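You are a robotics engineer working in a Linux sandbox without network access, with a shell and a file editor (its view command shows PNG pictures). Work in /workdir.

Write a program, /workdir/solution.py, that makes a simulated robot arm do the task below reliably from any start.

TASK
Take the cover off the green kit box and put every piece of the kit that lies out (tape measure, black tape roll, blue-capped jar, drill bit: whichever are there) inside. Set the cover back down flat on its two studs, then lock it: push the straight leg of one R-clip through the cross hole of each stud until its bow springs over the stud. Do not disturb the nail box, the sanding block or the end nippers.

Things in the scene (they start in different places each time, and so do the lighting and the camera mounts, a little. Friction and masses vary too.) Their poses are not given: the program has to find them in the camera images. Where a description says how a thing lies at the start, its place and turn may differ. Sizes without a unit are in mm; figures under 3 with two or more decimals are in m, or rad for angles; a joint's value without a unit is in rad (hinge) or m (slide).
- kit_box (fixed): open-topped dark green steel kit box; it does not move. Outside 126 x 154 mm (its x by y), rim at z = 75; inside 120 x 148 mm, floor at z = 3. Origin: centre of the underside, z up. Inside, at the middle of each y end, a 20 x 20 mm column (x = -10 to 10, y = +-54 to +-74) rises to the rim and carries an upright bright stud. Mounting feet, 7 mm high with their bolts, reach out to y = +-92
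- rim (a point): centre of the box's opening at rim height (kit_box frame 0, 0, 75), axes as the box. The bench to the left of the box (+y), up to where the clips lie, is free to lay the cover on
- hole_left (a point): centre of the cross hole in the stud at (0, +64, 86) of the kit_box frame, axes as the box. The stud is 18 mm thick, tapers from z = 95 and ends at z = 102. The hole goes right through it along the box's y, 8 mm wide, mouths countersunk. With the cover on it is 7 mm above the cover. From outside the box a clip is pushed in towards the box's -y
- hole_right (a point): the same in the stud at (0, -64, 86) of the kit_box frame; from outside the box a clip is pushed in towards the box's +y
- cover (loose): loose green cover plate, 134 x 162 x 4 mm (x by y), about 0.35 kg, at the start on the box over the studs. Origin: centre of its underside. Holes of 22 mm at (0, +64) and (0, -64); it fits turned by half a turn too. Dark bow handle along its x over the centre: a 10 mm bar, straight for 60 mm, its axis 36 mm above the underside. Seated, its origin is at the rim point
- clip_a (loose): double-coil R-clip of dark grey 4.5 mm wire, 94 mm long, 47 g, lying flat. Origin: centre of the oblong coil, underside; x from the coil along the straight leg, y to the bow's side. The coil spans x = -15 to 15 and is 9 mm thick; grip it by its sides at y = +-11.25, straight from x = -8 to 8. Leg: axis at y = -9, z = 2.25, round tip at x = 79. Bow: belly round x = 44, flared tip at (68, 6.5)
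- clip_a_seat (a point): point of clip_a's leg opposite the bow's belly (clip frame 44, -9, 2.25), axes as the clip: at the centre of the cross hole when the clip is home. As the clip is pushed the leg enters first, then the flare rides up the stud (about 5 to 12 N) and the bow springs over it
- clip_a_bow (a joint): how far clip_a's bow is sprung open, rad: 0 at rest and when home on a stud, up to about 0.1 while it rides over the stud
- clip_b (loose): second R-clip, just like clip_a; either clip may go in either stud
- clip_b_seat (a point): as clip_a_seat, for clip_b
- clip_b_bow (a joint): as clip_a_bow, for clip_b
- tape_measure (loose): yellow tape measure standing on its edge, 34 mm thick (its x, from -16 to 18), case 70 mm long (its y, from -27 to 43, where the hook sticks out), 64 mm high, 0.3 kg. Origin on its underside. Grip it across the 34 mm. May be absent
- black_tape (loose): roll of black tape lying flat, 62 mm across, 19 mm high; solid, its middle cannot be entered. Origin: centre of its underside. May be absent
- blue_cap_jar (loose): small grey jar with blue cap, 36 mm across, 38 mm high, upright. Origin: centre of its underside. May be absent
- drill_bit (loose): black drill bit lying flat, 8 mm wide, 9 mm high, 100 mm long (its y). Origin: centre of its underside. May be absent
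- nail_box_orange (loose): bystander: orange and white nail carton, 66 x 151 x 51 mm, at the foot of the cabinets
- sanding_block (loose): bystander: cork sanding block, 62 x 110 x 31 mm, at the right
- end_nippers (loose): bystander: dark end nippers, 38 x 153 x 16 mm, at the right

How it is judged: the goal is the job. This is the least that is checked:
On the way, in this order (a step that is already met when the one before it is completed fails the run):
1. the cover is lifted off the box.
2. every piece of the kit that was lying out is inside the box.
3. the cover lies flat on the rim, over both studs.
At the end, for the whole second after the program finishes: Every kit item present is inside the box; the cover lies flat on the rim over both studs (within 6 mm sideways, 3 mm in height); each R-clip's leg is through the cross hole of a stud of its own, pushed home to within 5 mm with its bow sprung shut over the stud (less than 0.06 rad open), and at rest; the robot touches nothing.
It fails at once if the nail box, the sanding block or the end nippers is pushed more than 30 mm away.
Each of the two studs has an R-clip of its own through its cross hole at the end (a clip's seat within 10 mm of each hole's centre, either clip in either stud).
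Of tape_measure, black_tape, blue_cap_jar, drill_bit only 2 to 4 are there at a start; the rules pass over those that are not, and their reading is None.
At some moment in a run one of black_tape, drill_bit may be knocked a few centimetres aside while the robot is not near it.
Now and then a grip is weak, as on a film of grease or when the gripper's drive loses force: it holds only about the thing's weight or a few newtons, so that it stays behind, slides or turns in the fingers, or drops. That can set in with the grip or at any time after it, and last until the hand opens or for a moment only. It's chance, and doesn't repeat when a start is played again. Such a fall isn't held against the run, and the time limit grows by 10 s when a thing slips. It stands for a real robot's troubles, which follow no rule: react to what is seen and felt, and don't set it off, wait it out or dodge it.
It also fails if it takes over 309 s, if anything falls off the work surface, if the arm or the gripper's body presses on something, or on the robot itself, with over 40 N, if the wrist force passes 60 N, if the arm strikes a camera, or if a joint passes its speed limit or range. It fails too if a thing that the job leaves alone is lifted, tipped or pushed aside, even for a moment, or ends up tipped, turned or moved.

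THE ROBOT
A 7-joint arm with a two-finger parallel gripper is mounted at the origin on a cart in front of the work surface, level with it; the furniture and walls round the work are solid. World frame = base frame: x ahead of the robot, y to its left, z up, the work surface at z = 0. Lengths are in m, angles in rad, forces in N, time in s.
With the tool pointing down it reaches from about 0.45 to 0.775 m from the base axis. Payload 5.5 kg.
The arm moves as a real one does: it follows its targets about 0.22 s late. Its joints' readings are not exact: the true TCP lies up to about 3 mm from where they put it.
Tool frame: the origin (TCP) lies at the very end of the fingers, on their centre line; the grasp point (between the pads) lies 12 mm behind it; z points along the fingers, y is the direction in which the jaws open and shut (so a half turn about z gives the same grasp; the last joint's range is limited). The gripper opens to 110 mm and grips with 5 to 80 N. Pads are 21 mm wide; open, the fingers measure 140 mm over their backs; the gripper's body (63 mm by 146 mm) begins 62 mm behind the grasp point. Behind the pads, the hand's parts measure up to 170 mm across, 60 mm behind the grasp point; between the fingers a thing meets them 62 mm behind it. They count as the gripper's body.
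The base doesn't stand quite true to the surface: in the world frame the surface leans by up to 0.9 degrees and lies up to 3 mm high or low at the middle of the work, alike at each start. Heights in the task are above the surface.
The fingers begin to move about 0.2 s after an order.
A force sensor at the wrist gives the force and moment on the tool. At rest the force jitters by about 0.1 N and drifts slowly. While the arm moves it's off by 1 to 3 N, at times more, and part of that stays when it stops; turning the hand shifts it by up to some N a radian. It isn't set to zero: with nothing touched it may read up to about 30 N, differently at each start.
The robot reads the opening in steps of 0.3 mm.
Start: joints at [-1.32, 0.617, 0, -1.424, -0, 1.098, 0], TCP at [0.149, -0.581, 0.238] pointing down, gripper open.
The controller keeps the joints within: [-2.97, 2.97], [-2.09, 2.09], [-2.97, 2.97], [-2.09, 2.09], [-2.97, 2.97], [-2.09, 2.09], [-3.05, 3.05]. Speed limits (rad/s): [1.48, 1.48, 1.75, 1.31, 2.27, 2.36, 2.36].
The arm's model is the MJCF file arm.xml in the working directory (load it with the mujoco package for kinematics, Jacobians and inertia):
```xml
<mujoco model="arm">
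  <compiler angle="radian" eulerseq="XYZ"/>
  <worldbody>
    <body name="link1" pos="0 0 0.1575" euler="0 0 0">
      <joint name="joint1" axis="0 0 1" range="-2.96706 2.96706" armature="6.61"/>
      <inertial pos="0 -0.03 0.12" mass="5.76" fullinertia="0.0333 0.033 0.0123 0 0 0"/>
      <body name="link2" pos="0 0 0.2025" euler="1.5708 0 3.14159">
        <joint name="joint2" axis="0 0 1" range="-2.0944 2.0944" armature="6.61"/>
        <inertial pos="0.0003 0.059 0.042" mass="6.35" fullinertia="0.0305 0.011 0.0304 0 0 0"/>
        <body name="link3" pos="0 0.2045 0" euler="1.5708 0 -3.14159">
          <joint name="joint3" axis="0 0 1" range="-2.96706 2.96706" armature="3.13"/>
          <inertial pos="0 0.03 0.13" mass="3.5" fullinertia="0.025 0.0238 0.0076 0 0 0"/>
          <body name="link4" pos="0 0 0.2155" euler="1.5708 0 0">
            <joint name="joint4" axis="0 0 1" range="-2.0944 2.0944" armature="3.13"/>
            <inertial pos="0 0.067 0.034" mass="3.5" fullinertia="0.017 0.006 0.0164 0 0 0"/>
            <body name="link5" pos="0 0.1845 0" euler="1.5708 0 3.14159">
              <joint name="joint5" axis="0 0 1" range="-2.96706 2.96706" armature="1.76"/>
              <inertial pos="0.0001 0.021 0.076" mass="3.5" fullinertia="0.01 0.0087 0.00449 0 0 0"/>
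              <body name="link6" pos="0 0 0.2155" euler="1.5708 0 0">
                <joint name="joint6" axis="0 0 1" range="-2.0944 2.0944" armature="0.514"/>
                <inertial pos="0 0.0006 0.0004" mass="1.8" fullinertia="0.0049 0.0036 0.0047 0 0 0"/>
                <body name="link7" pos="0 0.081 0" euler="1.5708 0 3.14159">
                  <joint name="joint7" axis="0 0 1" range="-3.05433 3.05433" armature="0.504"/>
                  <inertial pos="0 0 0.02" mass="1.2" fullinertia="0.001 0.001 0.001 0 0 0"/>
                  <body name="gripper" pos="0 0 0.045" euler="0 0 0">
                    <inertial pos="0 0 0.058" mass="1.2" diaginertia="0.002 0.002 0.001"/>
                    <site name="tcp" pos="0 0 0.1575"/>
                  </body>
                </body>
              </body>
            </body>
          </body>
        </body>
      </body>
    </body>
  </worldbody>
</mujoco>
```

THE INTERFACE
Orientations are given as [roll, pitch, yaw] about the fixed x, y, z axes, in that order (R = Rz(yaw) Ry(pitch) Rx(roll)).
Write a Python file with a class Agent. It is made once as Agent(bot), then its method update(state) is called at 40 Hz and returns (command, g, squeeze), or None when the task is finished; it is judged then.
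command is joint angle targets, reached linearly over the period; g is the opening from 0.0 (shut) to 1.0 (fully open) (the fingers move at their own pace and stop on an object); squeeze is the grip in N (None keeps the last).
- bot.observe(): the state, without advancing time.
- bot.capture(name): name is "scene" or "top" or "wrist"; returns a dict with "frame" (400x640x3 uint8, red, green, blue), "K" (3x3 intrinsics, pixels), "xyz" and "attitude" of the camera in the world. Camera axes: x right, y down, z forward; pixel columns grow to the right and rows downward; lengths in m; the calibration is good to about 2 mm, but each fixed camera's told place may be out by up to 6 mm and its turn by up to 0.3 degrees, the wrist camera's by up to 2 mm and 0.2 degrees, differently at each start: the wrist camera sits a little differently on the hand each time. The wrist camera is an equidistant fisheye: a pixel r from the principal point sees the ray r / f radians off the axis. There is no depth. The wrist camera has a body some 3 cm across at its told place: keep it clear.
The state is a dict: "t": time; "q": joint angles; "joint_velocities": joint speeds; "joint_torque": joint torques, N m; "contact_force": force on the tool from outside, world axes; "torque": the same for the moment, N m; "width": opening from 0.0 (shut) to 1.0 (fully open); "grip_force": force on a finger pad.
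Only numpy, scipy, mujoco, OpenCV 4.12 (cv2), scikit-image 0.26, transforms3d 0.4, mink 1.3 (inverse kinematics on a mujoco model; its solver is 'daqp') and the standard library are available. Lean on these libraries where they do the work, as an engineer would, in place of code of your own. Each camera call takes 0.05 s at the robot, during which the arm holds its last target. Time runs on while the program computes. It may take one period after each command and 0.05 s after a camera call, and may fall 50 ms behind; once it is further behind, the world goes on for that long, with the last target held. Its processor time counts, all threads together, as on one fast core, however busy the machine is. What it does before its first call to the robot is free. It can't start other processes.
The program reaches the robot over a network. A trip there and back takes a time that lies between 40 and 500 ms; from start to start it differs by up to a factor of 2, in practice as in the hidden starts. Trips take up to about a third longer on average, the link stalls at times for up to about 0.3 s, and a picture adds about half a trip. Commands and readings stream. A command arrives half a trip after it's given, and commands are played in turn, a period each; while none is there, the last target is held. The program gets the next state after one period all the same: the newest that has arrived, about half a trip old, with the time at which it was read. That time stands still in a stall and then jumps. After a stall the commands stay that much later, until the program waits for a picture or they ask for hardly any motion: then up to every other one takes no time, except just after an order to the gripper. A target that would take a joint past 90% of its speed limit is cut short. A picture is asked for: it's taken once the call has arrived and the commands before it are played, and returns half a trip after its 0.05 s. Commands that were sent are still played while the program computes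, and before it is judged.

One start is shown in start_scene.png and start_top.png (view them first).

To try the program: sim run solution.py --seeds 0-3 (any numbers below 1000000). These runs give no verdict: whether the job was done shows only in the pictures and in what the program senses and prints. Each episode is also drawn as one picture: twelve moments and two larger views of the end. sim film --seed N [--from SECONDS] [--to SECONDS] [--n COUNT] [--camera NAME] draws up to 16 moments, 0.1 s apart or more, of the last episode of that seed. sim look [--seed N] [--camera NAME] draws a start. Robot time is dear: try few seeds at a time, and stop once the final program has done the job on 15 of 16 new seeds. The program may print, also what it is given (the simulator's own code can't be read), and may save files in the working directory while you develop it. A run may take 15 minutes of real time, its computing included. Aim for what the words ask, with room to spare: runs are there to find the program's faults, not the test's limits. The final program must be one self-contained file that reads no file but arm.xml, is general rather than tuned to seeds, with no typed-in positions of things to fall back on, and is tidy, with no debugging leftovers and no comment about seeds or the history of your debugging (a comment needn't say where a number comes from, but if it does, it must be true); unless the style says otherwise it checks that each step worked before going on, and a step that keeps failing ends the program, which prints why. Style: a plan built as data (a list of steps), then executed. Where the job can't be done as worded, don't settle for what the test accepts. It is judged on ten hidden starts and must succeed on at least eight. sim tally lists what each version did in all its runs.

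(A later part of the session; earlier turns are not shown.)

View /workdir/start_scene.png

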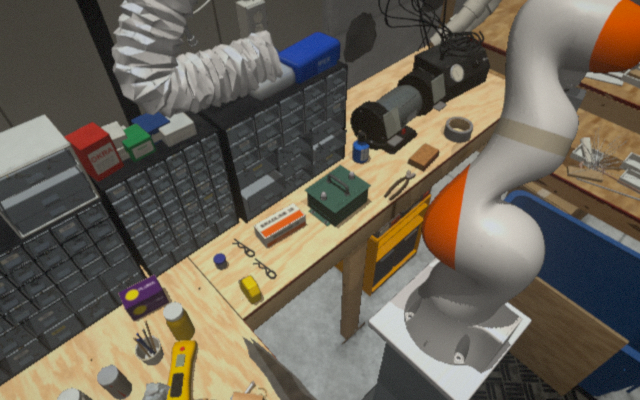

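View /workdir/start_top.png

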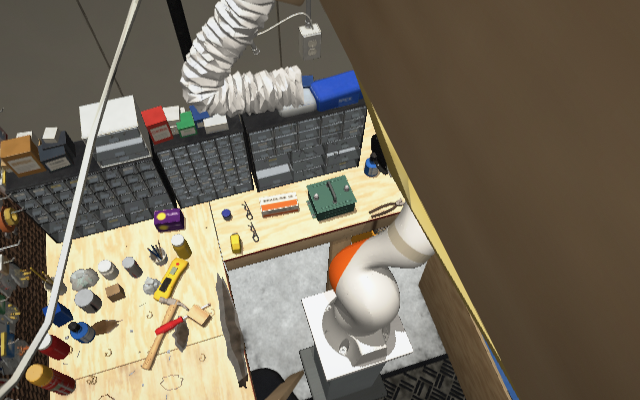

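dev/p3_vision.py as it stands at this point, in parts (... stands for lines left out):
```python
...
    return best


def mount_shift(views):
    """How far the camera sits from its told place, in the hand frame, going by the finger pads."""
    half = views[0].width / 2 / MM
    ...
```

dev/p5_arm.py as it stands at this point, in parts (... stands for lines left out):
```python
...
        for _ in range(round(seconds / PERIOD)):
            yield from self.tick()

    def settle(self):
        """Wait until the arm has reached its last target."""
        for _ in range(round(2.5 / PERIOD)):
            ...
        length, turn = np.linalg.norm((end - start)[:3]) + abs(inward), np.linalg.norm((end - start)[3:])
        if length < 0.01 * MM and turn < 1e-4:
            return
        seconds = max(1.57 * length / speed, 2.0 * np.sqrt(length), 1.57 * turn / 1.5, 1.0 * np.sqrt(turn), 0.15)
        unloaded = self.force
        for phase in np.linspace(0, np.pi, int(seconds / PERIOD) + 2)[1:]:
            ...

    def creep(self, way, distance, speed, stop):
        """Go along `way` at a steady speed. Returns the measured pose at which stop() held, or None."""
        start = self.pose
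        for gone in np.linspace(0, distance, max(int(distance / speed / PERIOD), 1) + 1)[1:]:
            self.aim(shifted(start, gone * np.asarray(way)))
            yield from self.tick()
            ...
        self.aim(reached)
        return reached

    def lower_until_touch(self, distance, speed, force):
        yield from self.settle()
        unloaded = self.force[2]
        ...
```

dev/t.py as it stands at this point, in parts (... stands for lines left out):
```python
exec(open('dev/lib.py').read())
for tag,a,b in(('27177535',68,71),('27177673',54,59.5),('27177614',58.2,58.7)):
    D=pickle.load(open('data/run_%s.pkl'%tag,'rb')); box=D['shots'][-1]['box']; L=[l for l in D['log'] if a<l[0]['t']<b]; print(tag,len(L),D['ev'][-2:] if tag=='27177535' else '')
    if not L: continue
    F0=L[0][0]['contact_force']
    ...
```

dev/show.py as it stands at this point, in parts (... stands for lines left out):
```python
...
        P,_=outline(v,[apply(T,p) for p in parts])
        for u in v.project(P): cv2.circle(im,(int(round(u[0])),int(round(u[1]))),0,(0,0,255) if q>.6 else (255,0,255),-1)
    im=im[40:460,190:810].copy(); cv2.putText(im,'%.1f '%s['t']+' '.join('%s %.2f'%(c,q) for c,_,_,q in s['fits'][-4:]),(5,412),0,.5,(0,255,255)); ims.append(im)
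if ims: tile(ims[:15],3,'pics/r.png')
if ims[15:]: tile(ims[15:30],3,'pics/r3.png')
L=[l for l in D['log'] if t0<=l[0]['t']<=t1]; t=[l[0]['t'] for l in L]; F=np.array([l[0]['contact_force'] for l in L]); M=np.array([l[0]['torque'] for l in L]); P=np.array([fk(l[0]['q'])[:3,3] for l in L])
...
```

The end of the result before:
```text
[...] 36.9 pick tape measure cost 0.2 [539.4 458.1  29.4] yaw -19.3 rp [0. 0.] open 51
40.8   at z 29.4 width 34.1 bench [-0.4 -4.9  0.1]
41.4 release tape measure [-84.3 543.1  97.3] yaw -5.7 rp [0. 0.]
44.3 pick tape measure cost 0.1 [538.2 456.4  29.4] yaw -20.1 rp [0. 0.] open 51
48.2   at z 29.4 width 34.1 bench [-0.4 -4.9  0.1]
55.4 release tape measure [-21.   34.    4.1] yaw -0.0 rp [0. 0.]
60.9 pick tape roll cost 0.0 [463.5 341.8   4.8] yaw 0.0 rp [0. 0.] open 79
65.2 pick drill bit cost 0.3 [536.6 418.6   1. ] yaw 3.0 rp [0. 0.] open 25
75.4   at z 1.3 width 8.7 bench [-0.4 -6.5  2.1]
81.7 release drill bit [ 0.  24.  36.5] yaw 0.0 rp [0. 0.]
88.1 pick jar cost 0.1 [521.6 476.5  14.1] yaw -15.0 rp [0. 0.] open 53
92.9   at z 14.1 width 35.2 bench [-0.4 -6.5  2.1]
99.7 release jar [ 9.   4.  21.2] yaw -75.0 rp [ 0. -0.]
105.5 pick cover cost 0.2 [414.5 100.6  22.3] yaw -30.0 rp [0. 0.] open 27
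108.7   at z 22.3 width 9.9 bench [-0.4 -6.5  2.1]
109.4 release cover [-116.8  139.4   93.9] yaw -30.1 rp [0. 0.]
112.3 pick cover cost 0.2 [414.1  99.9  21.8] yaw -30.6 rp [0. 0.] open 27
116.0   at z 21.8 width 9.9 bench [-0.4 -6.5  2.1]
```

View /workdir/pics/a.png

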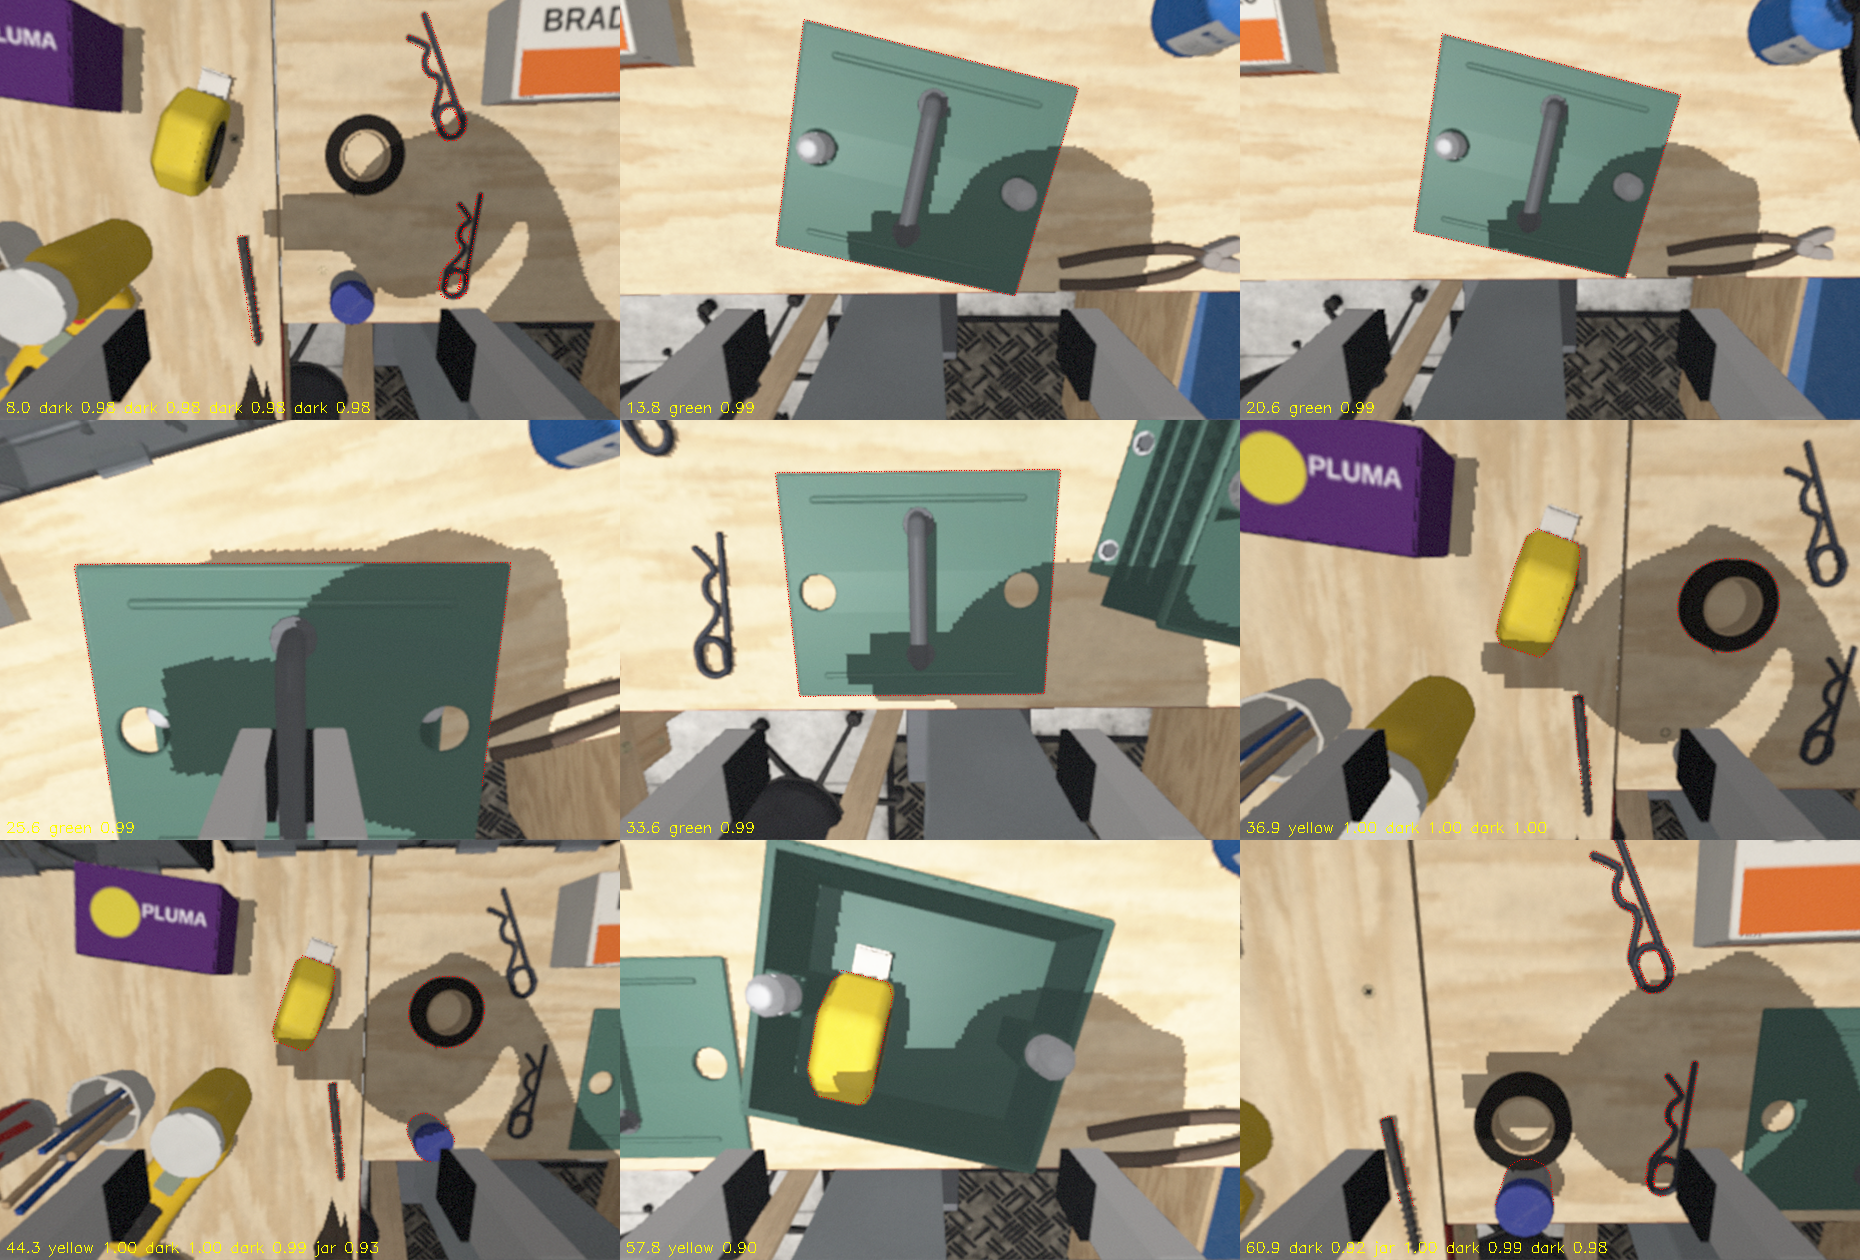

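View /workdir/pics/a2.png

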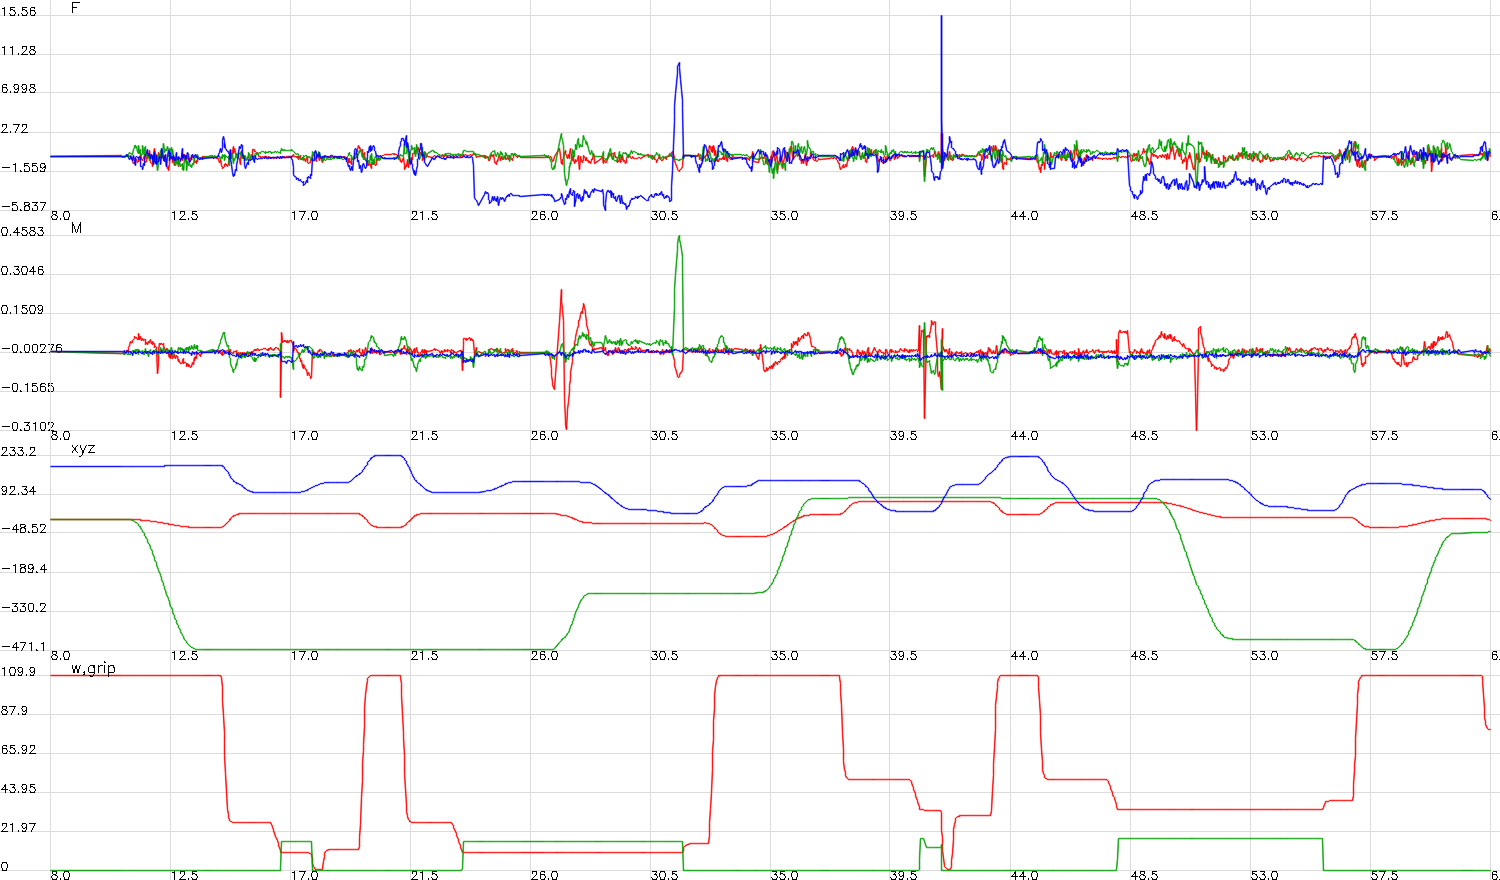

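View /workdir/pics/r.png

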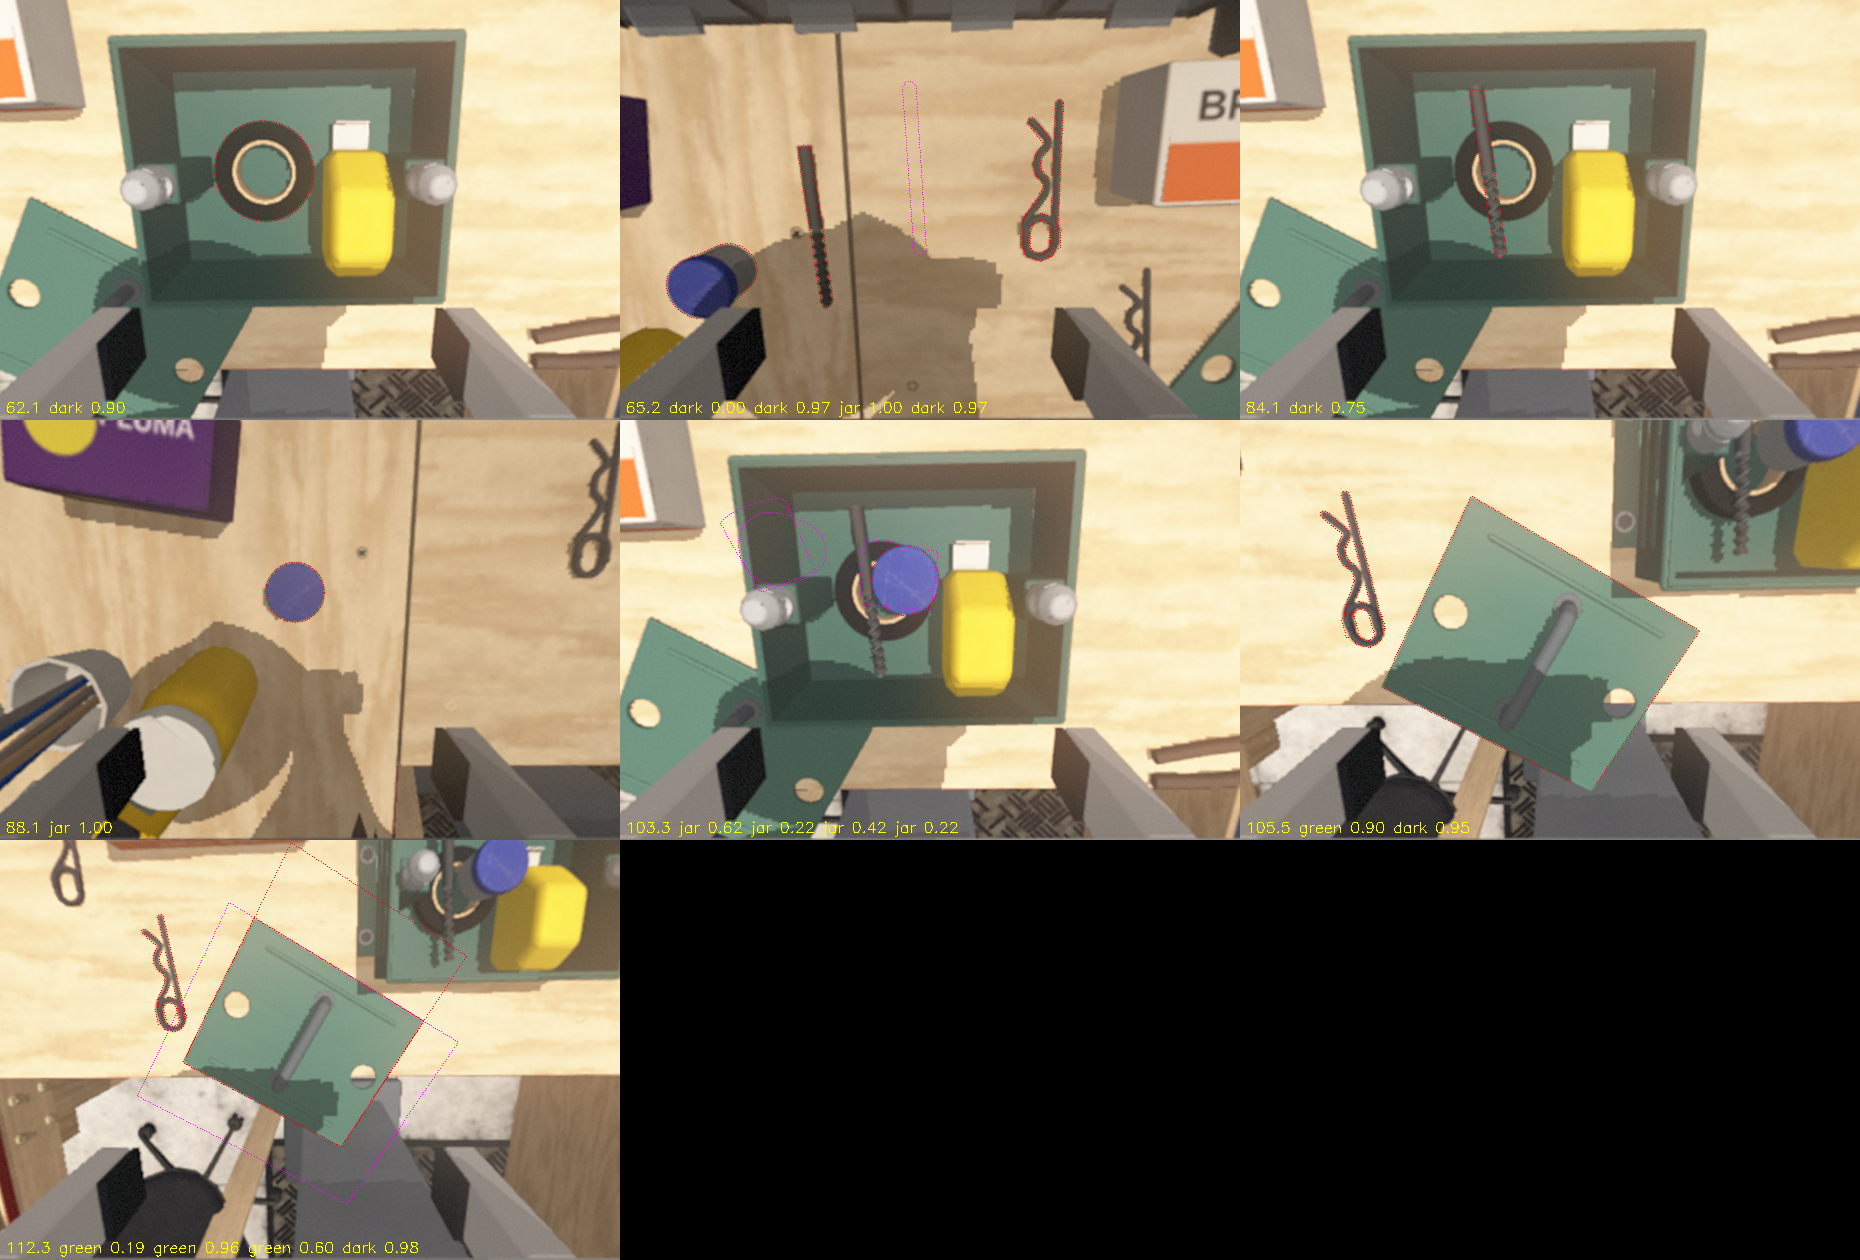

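```bash
cd /workdir; python - <<'E'
def sub(s,a,b):
    assert a in s,a
    return s.replace(a,b)
s=open('dev/p2_models.py').read()
s=sub(s,"slides = block((-15, 15), (-half - 30, half + 30), (72, 90))\n    return fingers + [slides, block((-31.5, 31.5), (-73, 73), (74, 160))]",
 "feet = [block((-15, 15), (s * half, s * (half + 30.5)), (59, 90)) for s in (1, -1)]\n    return fingers + feet + [block((-31.5, 31.5), (-73, 73), (72, 160))]")
s=sub(s,"grip_heights=(5 * MM, 8 * MM))","grip_heights=(6 * MM, 10 * MM))")
s=sub(s,"grip_heights=(22 * MM,)","grip_heights=(17 * MM,)")
s=sub(s,"""JAR = Shape('jar', [post([(16, 0), (17.5, 28), (17.5, 38)])], period=0,
            grip_width=36 * MM, grip_heights=(14 * MM, 20 * MM, 26 * MM))""",
"""JAR = Shape('blue', [post([(17.5, 31), (17.5, 38)])], extras=(post([(17.5, 0), (17.5, 31)]),), period=0,
            grip_width=36 * MM, grip_heights=(14 * MM, 20 * MM, 26 * MM))
WHOLE_JAR = replace(JAR, colour='jar', parts=[post([(16.5, 0), (17.5, 38)])], extras=())""")
s=sub(s,"""    'jar': [JAR, JAR.turned(frame((-19 * MM, 0, 17.5 * MM), pitch=np.pi / 2), period=np.pi, grip_heights=(8 * MM,))],""",
"""    'jar': [JAR, WHOLE_JAR, WHOLE_JAR.turned(frame((-19 * MM, 0, 17.5 * MM), pitch=np.pi / 2),
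                                             period=np.pi, grip_heights=(8 * MM,))],""")
s=sub(s,"def clip_parts():","def clip_parts(with_bow=True):")
s=sub(s,"return wire(leg, 2.25) + wire(bow, 2.25) + wire(coil + coil[:1], 2.25) + sides","return wire(leg, 2.25) + wire(coil + coil[:1], 2.25) + sides + (wire(bow, 2.25) if with_bow else [])")
s=sub(s,"CLIP_OVER = CLIP.turned(frame((0, 0, 9 * MM), roll=np.pi))\n","""TURN_OVER = frame((0, 0, 9 * MM), roll=np.pi)
CLIP_OVER = CLIP.turned(TURN_OVER)
WITHOUT_BOW = {CLIP: Shape('dark', clip_parts(False)), CLIP_OVER: Shape('dark', clip_parts(False)).turned(TURN_OVER)}
""")
s=sub(s,"        low, high = part[:, 2].min(), part[:, 2].max()\n        points.append(level_points(part, low, 4 * MM if low == 0 else 8 * MM))","        low, high = part[:, 2].min(), part[:, 2].max()\n        points.append(level_points(part, low, 4 * MM if low < 0.06 else 7 * MM))")
open('dev/p2_models.py','w').write(s)

s=open('dev/p3_vision.py').read()
s=sub(s,"def mount_shift(",'''def find_in_hole(view, shape, hole, shorts):
    """A clip that hangs in a hole, tried at these distances short of home: its pose and its distance, or None."""
    best, best_support = None, 0.55
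    bow_side = -np.sign(LEG_AXIS[shape][1])
    for short, roll in itertools.product(shorts, np.array([25, 5, 45, -15]) * DEG):
        pivot = frame(-(LEG_AXIS[shape] + LEG_SEAT + (short, 0, 0)))
        sagging = hole @ frame(yaw=4 * DEG * bow_side, pitch=-10 * DEG, roll=-roll * bow_side)
        pose, support = fit([view], shape.turned(pivot), sagging, (2 * MM, 2 * MM, 0.5 * MM, 0.15, 0.15, 0.1), (10, 7, 5, 3, 3))
        off = apply(np.linalg.inv(hole), pose[:3, 3])
        if support > best_support and abs(off[1]) < 3.5 * MM:
            best, best_support = (pose @ pivot, short - off[0]), support
        if best_support > 0.85:
            break
    return best


def dark_patch(view, area, height):
    """A convex part of the given height round whatever looks dark on the bench in the area, or None."""
    xs, ys = np.arange(*area[:2], MM), np.arange(*area[2:], MM)
    cells = np.stack(np.broadcast_arrays(xs[None], ys[:, None], height / 2), axis=2)
    dark = (sample(view.cue('dark') * view.clear, view.project(cells)) > 0.5).astype(np.uint8)
    points = cells[cv2.morphologyEx(dark, cv2.MORPH_OPEN, np.ones((4, 4), np.uint8)) > 0]
    if len(points) < 50:
        return None
    ring = points[cv2.convexHull(points[:, :2].astype(np.float32), returnPoints=False)[:, 0]]
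    return np.vstack([ring * (1, 1, 0), ring * (1, 1, 2)])


def mount_shift(''')
open('dev/p3_vision.py','w').write(s)

s=open('dev/p5_arm.py').read()
a=s.index("    def settle(self)"); b=s.index("    def move(")
s=s[:a]+'''    def arrived(self, since):
        """Whether the arm is at the target it has had since that time, or as near as its load lets it be."""
        behind = np.abs(self.state['q'] - self.joints).max()
        still = self.state['t'] > since + 0.6 and np.abs(self.state['joint_velocities']).max() < 0.005
        return behind < 3e-4 or (still and behind < 6e-3) or self.state['t'] > since + 2.5

    def settle(self):
        since = self.state['t']
        while not self.arrived(since):
            yield from self.tick()

'''+s[b:]
s=sub(s,"seconds = max(1.57 * length / speed, 2.0 * np.sqrt(length), 1.57 * turn / 1.5, 1.0 * np.sqrt(turn), 0.15)",
 "swing = turn + length / 0.45    # the last joint also makes up for the first one's turning\n        seconds = max(1.57 * length / speed, 2.0 * np.sqrt(length), 1.57 * swing / 1.7, np.sqrt(turn), 0.15)")
a=s.index("        start = self.pose\n        for gone"); b=s.index("    def lower_until_touch")
s=s[:a]+'''        start, gone, since = self.pose, 0.0, self.state['t']
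        while not stop():
            if gone < distance:
                gone, since = min(gone + speed * PERIOD, distance), self.state['t']
                self.aim(shifted(start, gone * np.asarray(way)))
            elif self.arrived(since):
                return None
            yield from self.tick()
        self.aim(self.measured)
        return self.pose

'''+s[b:]
open('dev/p5_arm.py','w').write(s)

s=open('dev/p6_job.py').read()
s=sub(s,"        self.load = None        # the name of what the hand holds, and the Thing in the hand's frame\n","        self.load = None        # the name of what the hand holds, and the Thing in the hand's frame\n        self.picked_at = None\n")
s=sub(s,'''    def heights(self, *except_for):
        return HeightMap(FURNITURE + self.solids(*except_for))
''','''    def heights(self, *except_for):
        return HeightMap(FURNITURE + self.solids(*except_for))

    def heights_round(self, name):
        """The height map of what stands higher than the ground that a thing lies on."""
        ground = self.things[name].pose[2, 3] + 2 * MM
        return HeightMap([part for part in FURNITURE + self.solids(name) if part[:, 2].max() > ground])
''')
a=s.index("    def ground(self"); b=s.index("    def look(self")
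s=s[:a]+'''    def ground(self, xy):
        """Height of the cover or the nail box where those lie, else of the box's floor or the bench."""
        for name, top in (('cover', COVER.corners), ('nail box', NAIL_BOX.extras[0])):
            if name in self.things:
                pose = self.things[name].pose
                point = apply(np.linalg.inv(pose), (*xy[:2], pose[2, 3]))[:2]
                if (point > top.min(axis=0)[:2]).all() and (point < top.max(axis=0)[:2]).all():
                    return pose[2, 3] + top[:, 2].max()
        return self.box[2, 3] + 3 * MM if self.over_box((*xy[:2], 0)) else self.bench.height(xy)

'''+s[b:]
s=sub(s,'''    def masked(self, views, name):
        """The views without the pixels of whatever else is known to be there."""
        parts = FURNITURE + self.solids(name, 'cover', 'box') +''','''    def masked(self, views, name):
        """The views without the pixels of whatever else is known to be there and is not ground to it."""
        unmasked = (name, 'cover', 'box', 'nail box') if name in CLIPS else (name, 'cover', 'box')
        parts = FURNITURE + self.solids(*unmasked) +''')
a=s.index("    def spot_cover(self"); b=s.index("    def cover_is_seated")
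s=s[:a]+'''    def cover_guesses(self, view):
        """Poses to start the cover's fit from: where it was, lying flat, then leaning after a fall."""
        if 'cover' in self.things:
            yield self.things['cover'].pose
        area = around(view.centre - (0.06, 0, 0), 0.1)
        for level in (RIM, 0):
            yield search(view, COVER, area, level)[1]
        rough = search(view, COVER, area, RIM / 2)[1]
        rough = frame(rough[:3, 3], wrap(heading(rough), np.pi))
        for (rise, roll), aside in itertools.product([(0, -28), (0.02, -50), (0.05, -10), (0.05, 10), (-0.02, -10)],
                                                     (0, 0.025, -0.025, 0.05)):
            yield shifted(rough, (0, aside, rise)) @ frame(roll=roll * DEG)

    def spot_cover(self, view):
        """Bring the cover's pose up to date. Returns whether it is seen."""
        best, best_support = None, GOOD_FIT
        for guess in self.cover_guesses(view):
            pose, support = fit([view], COVER, guess, freedom_of(COVER, 10 * MM, 0.1), (20, 14, 9, 5, 3, 3))
            if support > best_support:
                best, best_support = pose, support
            if best_support > 0.8:
                break
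        if best is not None:
            self.things['cover'] = Thing(COVER, best @ frame(yaw=np.pi * (abs(heading(best)) > np.pi / 2)))
        return best is not None

'''+s[b:]
s=s.replace("spot_cover([view])","spot_cover(view)").replace("spot_cover(views[:1])","spot_cover(views[0])")
s=sub(s,'''                if not found and name in CLIPS and lookout is LOOKOUTS[0]:
                    found = self.spot(name, [view], around(self.box[:2, 3], 0.08))
''','''                for other in ('cover', 'nail box'):
                    if not found and name in CLIPS and other in self.things:
                        found = self.spot(name, [view], around(self.things[other].pose[:2, 3], 0.08))
''')
s=sub(s,"points = np.vstack([points, apply(self.load[1].pose, self.load[1].shape.underside)])","sagging = raised(self.load[1].pose, -10 * MM)\n            points = np.vstack([points, apply(sagging, self.load[1].shape.underside)])")
s=sub(s,"        self.load = (name, Thing(thing.shape, in_hand))\n","        self.load, self.picked_at = (name, Thing(thing.shape, in_hand)), arm.pose\n")
s=sub(s,"Thing(held.shape, self.arm.pose @ held.pose), None","Thing(held.shape, self.arm.measured @ held.pose), None")
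s=sub(s,"""        yield from self.travel(hand, 15 * MM)
        yield from arm.move(raised(hand, 15 * MM), 0.1, limit=12)
        yield from arm.lower_until_touch(14 * MM, 15 * MM, 4.0)""","""        yield from self.travel(hand, 20 * MM)
        yield from arm.move(raised(hand, 20 * MM), 0.12, limit=12)
        yield from arm.lower_until_touch(19 * MM, 20 * MM, 4.0)""")
s=sub(s,"""            if self.load and arm.least_width is not None:
                yield from self.set_aside()""","""            if self.load and arm.least_width is not None:
                if self.load[0] in CLIPS and self.picked_at is not None and np.linalg.norm((arm.pose - self.picked_at)[:2, 3]) < MM:
                    yield from arm.move(raised(self.picked_at, 1 * MM), 0.03)
                else:
                    yield from self.set_aside()""")
s=sub(s,"""        area = (*WORK_AREA[:2], self.box[1, 3] + 0.14""","""        bare = views[0].without(FURNITURE + self.solids())
        nippers = dark_patch(bare, (BENCH_EDGE + 0.005, 0.52, -0.36, self.box[1, 3]), 18 * MM)
        if nippers is not None:
            self.things['nippers'] = Thing(Shape('dark', [nippers]), np.eye(4))
        area = (*WORK_AREA[:2], self.box[1, 3] + 0.14""")
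a=s.index("    def pick_cover(self"); b=s.index("        yield from self.set_aside()\n        view = yield from self.look_at(self.things['cover']")
s=s[:a]+'''    def locate_cover(self):
        if not (yield from self.locate('cover')):
            raise StepFailed('the cover is not seen')

    def pick_cover(self):
        cover = self.things['cover']
        if tilt(cover.pose) < 2.5 * DEG:
            cover.pose = frame(cover.pose[:3, 3], heading(cover.pose))
        # The bar is round: the hand stays upright about it, and grips less deep when the plate leans.
        bar = coordinates(cover.pose @ frame((0, 0, 36 * MM)))
        cover.pose = frame(bar[:3], *bar[3:5]) @ frame((0, 0, -36 * MM))
        less_deep = 9 * MM * (abs(bar[5]) > 8 * DEG)
        grasps = choose_grasps(Thing(COVER, raised(cover.pose, less_deep)), self.heights('cover'))
        if not grasps:
            raise StepFailed("the cover's handle cannot be reached")
        yield from self.pick('cover', grasps[0])
        yield from self.arm.move(raised(self.arm.pose, 42 * MM + 4 * less_deep), 0.06, limit=20)

    def measure_cover(self):
        """Fit the held cover anew, however it has swung about its bar."""
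        view, held = (yield from self.look()), self.load[1]
        bar = frame((0, 0, 36 * MM))
        for roll in np.array([0, -12, 12, -25, 25]) * DEG:
            guess = view.hand @ held.pose @ bar @ frame(roll=roll) @ np.linalg.inv(bar)
            pose, support = fit([view], COVER, guess, freedom_of(COVER, 8 * MM, 0.08), (20, 14, 9, 5, 3, 3))
            if support > 0.7:
                held.pose = np.linalg.inv(view.hand) @ pose
                return
        raise StepFailed('the cover does not hang in the jaws as it should')

    def take_cover_off(self):
        yield from self.locate_cover()
        yield from self.pick_cover()
        yield from self.measure_cover()
'''+s[b:]
a=s.index("    def measure_load("); b=s.index("    def recover(")
s=s[:a]+s[b:]
s=sub(s,"""        yield from self.pick_cover()
        held = self.load[1]""","""        yield from self.locate_cover()
        if self.cover_is_seated():
            return
        yield from self.pick_cover()
        held = self.load[1]""")
s=sub(s,"        self.measure_load((yield from self.look()), freedom_of(COVER, 5 * MM, 0.05))\n","        yield from self.measure_cover()\n")
s=sub(s,"        grasps = choose_grasps(thing, heights)\n","        grasps = choose_grasps(thing, self.heights_round(name))\n")
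s=sub(s,"clip, heights = self.things[name], self.heights(name)","clip, heights = self.things[name], self.heights_round(name)")
s=sub(s,"""    def pick_clip(self):
        free = [name for name in CLIPS if name not in self.locks.values()]
        name = min(free, key=lambda name: self.things[name].pose[0, 3] if name in self.things else 0)
""","""    def pick_clip(self, name):
""")
a=s.index("    def measure_clip("); b=s.index("        roll = self.roll_for(side)")
s=s[:a]+'''    def measure_clip(self, side, view, sprung=False):
        """Fit the held clip anew. Returns how far it has moved in the jaws."""
        held = self.load[1]
        view = view.without([apply(self.box, STUDS[side].corners)])
        shape, turn = (WITHOUT_BOW[held.shape], 0) if sprung else (held.shape, 0.1)
        pose, support = fit([view], shape, view.hand @ held.pose, (5 * MM, 5 * MM, 0, 0, 0, turn), (14, 8, 4, 3, 3))
        if support < 0.65:
            raise StepFailed('the clip does not lie in the jaws as it should')
        before, held.pose = held.pose, np.linalg.inv(view.hand) @ pose
        return np.linalg.norm((held.pose - before)[:3, 3])

    def spot_in_hole(self, side, name, shorts):
        """Look for a clip hanging in a stud. Returns how far it is short of home, or None."""
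        hand = self.hole(side) @ frame((-50 * MM, 0, 40 * MM))
        hand[0, 3] += min(cabinet_gap(hand, apply(hand, hand_points(0.05))) - 12 * MM, 0)
        yield from self.travel(hand, opening=0.05)
        view = (yield from self.look()).without([apply(self.box, STUDS[side].corners)])
        found = find_in_hole(view, self.things[name].shape, self.hole(side), shorts)
        if found is None:
            return None
        self.things[name].pose = found[0]
        return found[1]

    def pull_out(self, side, name):
        """Draw a clip that hangs in a stud back out, and lay it on the bench."""
        arm, clip = self.arm, self.things[name]
        coil, way = apply(clip.pose, (0, 0, 4.5 * MM)), clip.pose[:3, 0]
        hands = [frame(coil, heading(clip.pose), roll=side * roll * DEG) @ frame((0, 0, -10 * MM)) for roll in range(0, 31, 5)]
        hands = [hand for hand in hands if cabinet_gap(hand, apply(hand, hand_points(0.04))) > 12 * MM]
        if not hands:
            raise StepFailed('the hanging clip cannot be reached')
        yield from self.travel(hands[0] @ frame((0, 0, 25 * MM)), opening=0.04)
        yield from arm.move(hands[0] @ frame((0, 0, 25 * MM)), 0.1)
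        yield from arm.move(hands[0], 0.05, limit=10)
        yield from arm.settle()
        yield from arm.grip(CLIP.grip_width - 1 * MM, CLIP.squeeze)
        self.load, self.picked_at = (name, Thing(clip.shape, frame((0, 0, -2 * MM)))), None
        del self.things[name]
        yield from arm.move(shifted(arm.pose, -50 * MM * way), 0.025)
        yield from self.set_aside()

    def lock(self, side):
        arm = self.arm
        free = [name for name in CLIPS if name not in self.locks.values()]
        name = self.last_clip if self.last_clip in free else min(free, key=lambda name: self.things[name].pose[0, 3])
        self.last_clip = name
        if name in self.things and np.linalg.norm((self.things[name].pose - self.hole(side))[:3, 3]) < 0.1:
            short = yield from self.spot_in_hole(side, name, np.arange(0, 43, 6) * MM)
            if short is not None and abs(short) < HOME:
                self.locks[side] = name
                return
            if short is not None:
                yield from self.pull_out(side, name)
        yield from self.pick_clip(name)
        yield from arm.move(raised(arm.pose, 20 * MM), 0.08)
        self.measure_clip(side, (yield from self.look()))

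'''+s[b:]
s=sub(s,"""        yield from arm.move(raised(arm.pose, 25 * MM), 0.1)
        self.confirm_locked(side, name, (yield from self.look()))
""","""        yield from arm.move(arm.pose @ frame((0, 0, 20 * MM)), 0.1)
        short = yield from self.spot_in_hole(side, name, [0.0])
        if short is None or abs(short) > HOME:
            raise StepFailed('the clip is not home')
        print(f'  the clip is {abs(short) / MM:.1f} mm from home')
        self.locks[side] = name
""")
s=sub(s,"        self.picked_at = None\n","        self.picked_at = None\n        self.last_clip = None\n")
s=sub(s,"SEATED = frame((0, 0, RIM))\n","SEATED = frame((0, 0, RIM))\nHOME = 4 * MM       # a clip this near to its seat is home\n")
a=s.index("    def confirm_locked("); b=s.index("    def withdraw(")
s=s[:a]+s[b:]
s=sub(s,"slid += self.measure_clip(side, (yield from self.look()))","slid += self.measure_clip(side, (yield from self.look()), sprung=True)")
s=sub(s,"        print('  touch', (touched[2, 3] - expected[2, 3]) / MM)\n","")
s=sub(s,"""        for short in (19 * MM, 11 * MM, 0):
            goal = self.hand_for(hole, (LEG_END - LEG_SEAT)[0] - short, roll)""","""        for short in (19 * MM, 11 * MM, 0):
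            goal = self.hand_for(hole, (LEG_END - LEG_SEAT)[0] - short, roll)""")
s=sub(s,"""            yield from arm.move(self.hand_for(hole, -24 * MM, roll), 0.02, limit=np.inf)
""","""            back = (self.hand_for(hole, -24 * MM, roll) - arm.pose)[:3, 3] @ hole[:3, 0]
            yield from arm.move(shifted(arm.pose, back * hole[:3, 0]), 0.03, limit=np.inf)
""")
open('dev/p6_job.py','w').write(s)

s=open('dev/hook.py').read()
a=s.index("_ml=Job"); b=s.index("_pick=Job.pick")
s=s[:a]+'''_mc=Job.measure_clip
def mc(self,*a,**k):
    r=_mc(self,*a,**k); EV.append('%.1f in hand %s'%(self.arm.state['t'],_f(self.load[1].pose))); return r
Job.measure_clip=mc
_mv=Job.measure_cover
def mv(self):
    yield from _mv(self); EV.append('%.1f in hand %s'%(self.arm.state['t'],_f(self.load[1].pose)))
Job.measure_cover=mv
_fh=Job.feel_hole_height
def fh(self,hole,roll):
    r=yield from _fh(self,hole,roll); EV.append('%.1f touch %.2f roll %.0f'%(self.arm.state['t'],(r-hole)[2,3]*1e3,roll/DEG)); return r
Job.feel_hole_height=fh
'''+s[b:]
s=s.replace("things={k:(SHAPES[k].index(v.shape),v.pose.copy()) for k,v in self.things.items()}","things={k:v.solids() for k,v in self.things.items()}")
s=s.replace("len(LOG)%200==0","len(LOG)%400==0")
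open('dev/hook.py','w').write(s)
E
sh dev/build.sh; OMP_NUM_THREADS=1 python dev/dry.py | grep -vE 'clip|lying'
cat > dev/t.py <<'E'
exec(open('dev/lib.py').read()); ims=[]
for tag,t,side in(('27177673',164,-1),('27177673',202.5,1),('27177614',136.6,-1),('27177614',179.1,1)):
    D=pickle.load(open('data/run_%s.pkl'%tag,'rb')); s=min(D['shots'],key=lambda s:abs(s['t']-t)); box=s['box']
    v=View(s['shot'],s['hand'],s['width']).corrected(s['err']).without([apply(box,STUDS[side].corners)]); hole=box@frame((0,side*STUD_Y,HOLE_HEIGHT),-side*np.pi/2)
    t0=time.process_time(); r=find_in_hole(v,CLIP,hole,[0.]); print(r and (fmt(np.linalg.inv(hole)@r[0]),r[1],fit([v],CLIP,r[0],[0]*6,(3,))[1]),time.process_time()-t0)
    if r: ims.append(crop(v,CLIP,r[0],130,2))
for R in runs()[:4]:
    v=V(R['box']); p=dark_patch(v.without(FURNITURE+[block((400,620),(-195,50),(0,80))]),(.385,.52,-.36,-.07),.018); ims.append(cv2.resize(draw(v,[],1,[p])[60:420,640:1000],(520,520)))
tile(ims,4,'pics/r.png')
E
python dev/t.py
```

View /workdir/pics/r.png

```text
--- box [497.6 -90.7  -0.3] yaw -13.6 rp [0. 0.] mount [ 0.6  0.8 -0.6] yaw -0.6 rp [0. 0.] [-0.0004 -0.0055 -0.0004] 3.6
park 0.23 [457.  114.3  -0.2] yaw 0.0 rp [0. 0.]
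   tape measure 0.43 [535.4 459.5  30.2] yaw -18.4 rp [0. 0.] -> 1.4 [-21.   34.    3.1] yaw -0.0 rp [0. 0.] fall -0.0 0.23
   tape roll 0.4 [530.6 330.9  10.1] yaw -15.0 rp [0. 0.] -> 2.18 [  6.  -18.    3.1] yaw 105.0 rp [0. 0.] fall 6.9 0.49
   drill bit 0.04 [416.  425.7   1.4] yaw 5.6 rp [0. 0.] -> 2.45 [ 27.  -16.   21.1] yaw 90.0 rp [0. 0.] fall 5.5 0.42
   jar 0.0 [418.6 340.9  14.1] yaw 0.0 rp [0. 0.] -> 1.7 [-15.  -28.   21.1] yaw 90.0 rp [0. 0.] fall 1.9 0.42
--- box [532.  -38.9  -1. ] yaw 0.2 rp [0. 0.] mount [ 0.3 -1.1 -0.5] yaw -0.7 rp [0. 0.] [-0.0004 -0.0075  0.0015] 4.4
park 3.04 [415.  101.1   0.1] yaw -30.0 rp [0. 0.]
   tape measure 0.38 [422.7 332.4  30.1] yaw 11.6 rp [0. 0.] -> 1.35 [-21.  -34.    3.1] yaw -0.0 rp [0. 0.] fall 0.0 0.23
   tape roll 0.51 [434.6 433.6  10.4] yaw 30.0 rp [0. 0.] -> 2.23 [-6.  18.   3.1] yaw -120.0 rp [0. 0.] fall 6.9 0.52
   drill bit 1.65 [570.  357.9   3.7] yaw 2.6 rp [  0. -16.] -> 2.4 [-3.  26.  21.1] yaw -0.0 rp [0. 0.] fall 5.2 0.87
   jar 0.4 [522.  474.   20.5] yaw -15.0 rp [0. 0.] -> 3.55 [-33.   30.   29.1] yaw 15.0 rp [0. 0.] fall 0.0 4.14
--- box [494.3 -85.7  -0.1] yaw -12.2 rp [0. 0.] mount [-0.3  0.9 -1.4] yaw -0.6 rp [0. 0.] [ 0.     -0.0052  0.0006] 4.2
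park 1.08 [445.  109.3   0.3] yaw 10.0 rp [0. 0.]
   tape measure 2.58 [572.3 297.3  31.5] yaw 10.2 rp [ 0. -8.] -> 0.74 [-15.   32.    3.1] yaw 0.0 rp [0. 0.] fall 0.0 0.54
   tape roll 0.3 [403.4 413.5  10. ] yaw 0.0 rp [0. 0.] -> 2.65 [ -0.  -20.    3.1] yaw 90.0 rp [0. 0.] fall 5.4 0.75
   drill bit 0.0 [489.5 305.3   1.7] yaw -0.6 rp [0. 0.] -> 3.57 [ -3.  -12.   21.1] yaw 0.0 rp [0. 0.] fall 11.4 1.5
--- box [506.5 -68.7  -0.3] yaw -14.1 rp [0. 0.] mount [-1.8  0.7  1. ] yaw -0.5 rp [0. 0.] [-0.0002 -0.0058  0.0001] 4.0
park 0.93 [475.  126.3  -0.1] yaw 10.0 rp [0. 0.]
   tape measure 0.35 [541.1 347.6  30. ] yaw -7.9 rp [0. 0.] -> 1.4 [-21.   34.    3.1] yaw -0.0 rp [0. 0.] fall 0.0 0.2
   tape roll 0.61 [478.6 441.   10.1] yaw -45.0 rp [0. 0.] -> 2.18 [ -3.  -18.    3.1] yaw 135.0 rp [0. 0.] fall 6.9 0.52
--- box [483.2 -57.6  -0.1] yaw -18.9 rp [0. 0.] mount [-0.8  0.3  1.6] yaw -0.7 rp [0. 0.] [-0.0003 -0.0059 -0.0002] 3.6
park 1.27 [451.  137.4   0. ] yaw 0.0 rp [0. 0.]
   drill bit 0.08 [539.8 371.    1. ] yaw 12.1 rp [0. 0.] -> 2.0 [15.  -2.   3.1] yaw 90.0 rp [0. 0.] fall 2.4 0.34
   jar 0.1 [515.9 465.8  14.1] yaw -15.0 rp [0. 0.] -> 1.59 [-15.  -16.    3.1] yaw 105.0 rp [0. 0.] fall 5.9 0.45
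--- box [528.1 -61.   -0.9] yaw -15.4 rp [0. 0.] mount [-0.4 -0.3 -0.4] yaw -0.7 rp [0. 0.] [-0.0005 -0.0071  0.0006] 3.0
park 0.44 [451.  134.   -0.2] yaw 10.0 rp [0. 0.]
   tape measure 0.35 [527.9 348.9  30.1] yaw -7.0 rp [0. 0.] -> 1.4 [-21.   34.    3.1] yaw 0.0 rp [0. 0.] fall 0.0 0.2
   tape roll 0.4 [410.8 455.5  10.4] yaw 15.0 rp [0. 0.] -> 2.17 [  6.  -18.    3.1] yaw 75.0 rp [0. 0.] fall 6.9 0.43
   drill bit 0.12 [452.2 338.4   1.4] yaw -16.9 rp [0. 0.] -> 2.99 [ 21.  -20.   21.1] yaw -90.0 rp [0. 0.] fall 1.0 1.27
('[-43.5   7.5 -12.3] yaw 2.3 rp [ -8.4 -11.7]', np.float64(0.0008266490357248524), np.float64(0.8940217391304348)) 0.09388529499999998
('[-44.4   4.  -13.3] yaw 6.6 rp [-16.9 -11.3]', np.float64(0.0015947730363942633), np.float64(0.8588235294117647)) 0.08516298900000008
('[-43.4   7.5 -12.1] yaw 2.7 rp [ -9.6 -11.1]', np.float64(0.0005938208244857628), np.float64(0.9042553191489362)) 0.08220826299999984
('[-45.1   2.8 -13.4] yaw 8.0 rp [-16.1 -11.6]', np.float64(0.002199850680565968), np.float64(0.7531914893617021)) 0.17224613199999994
```

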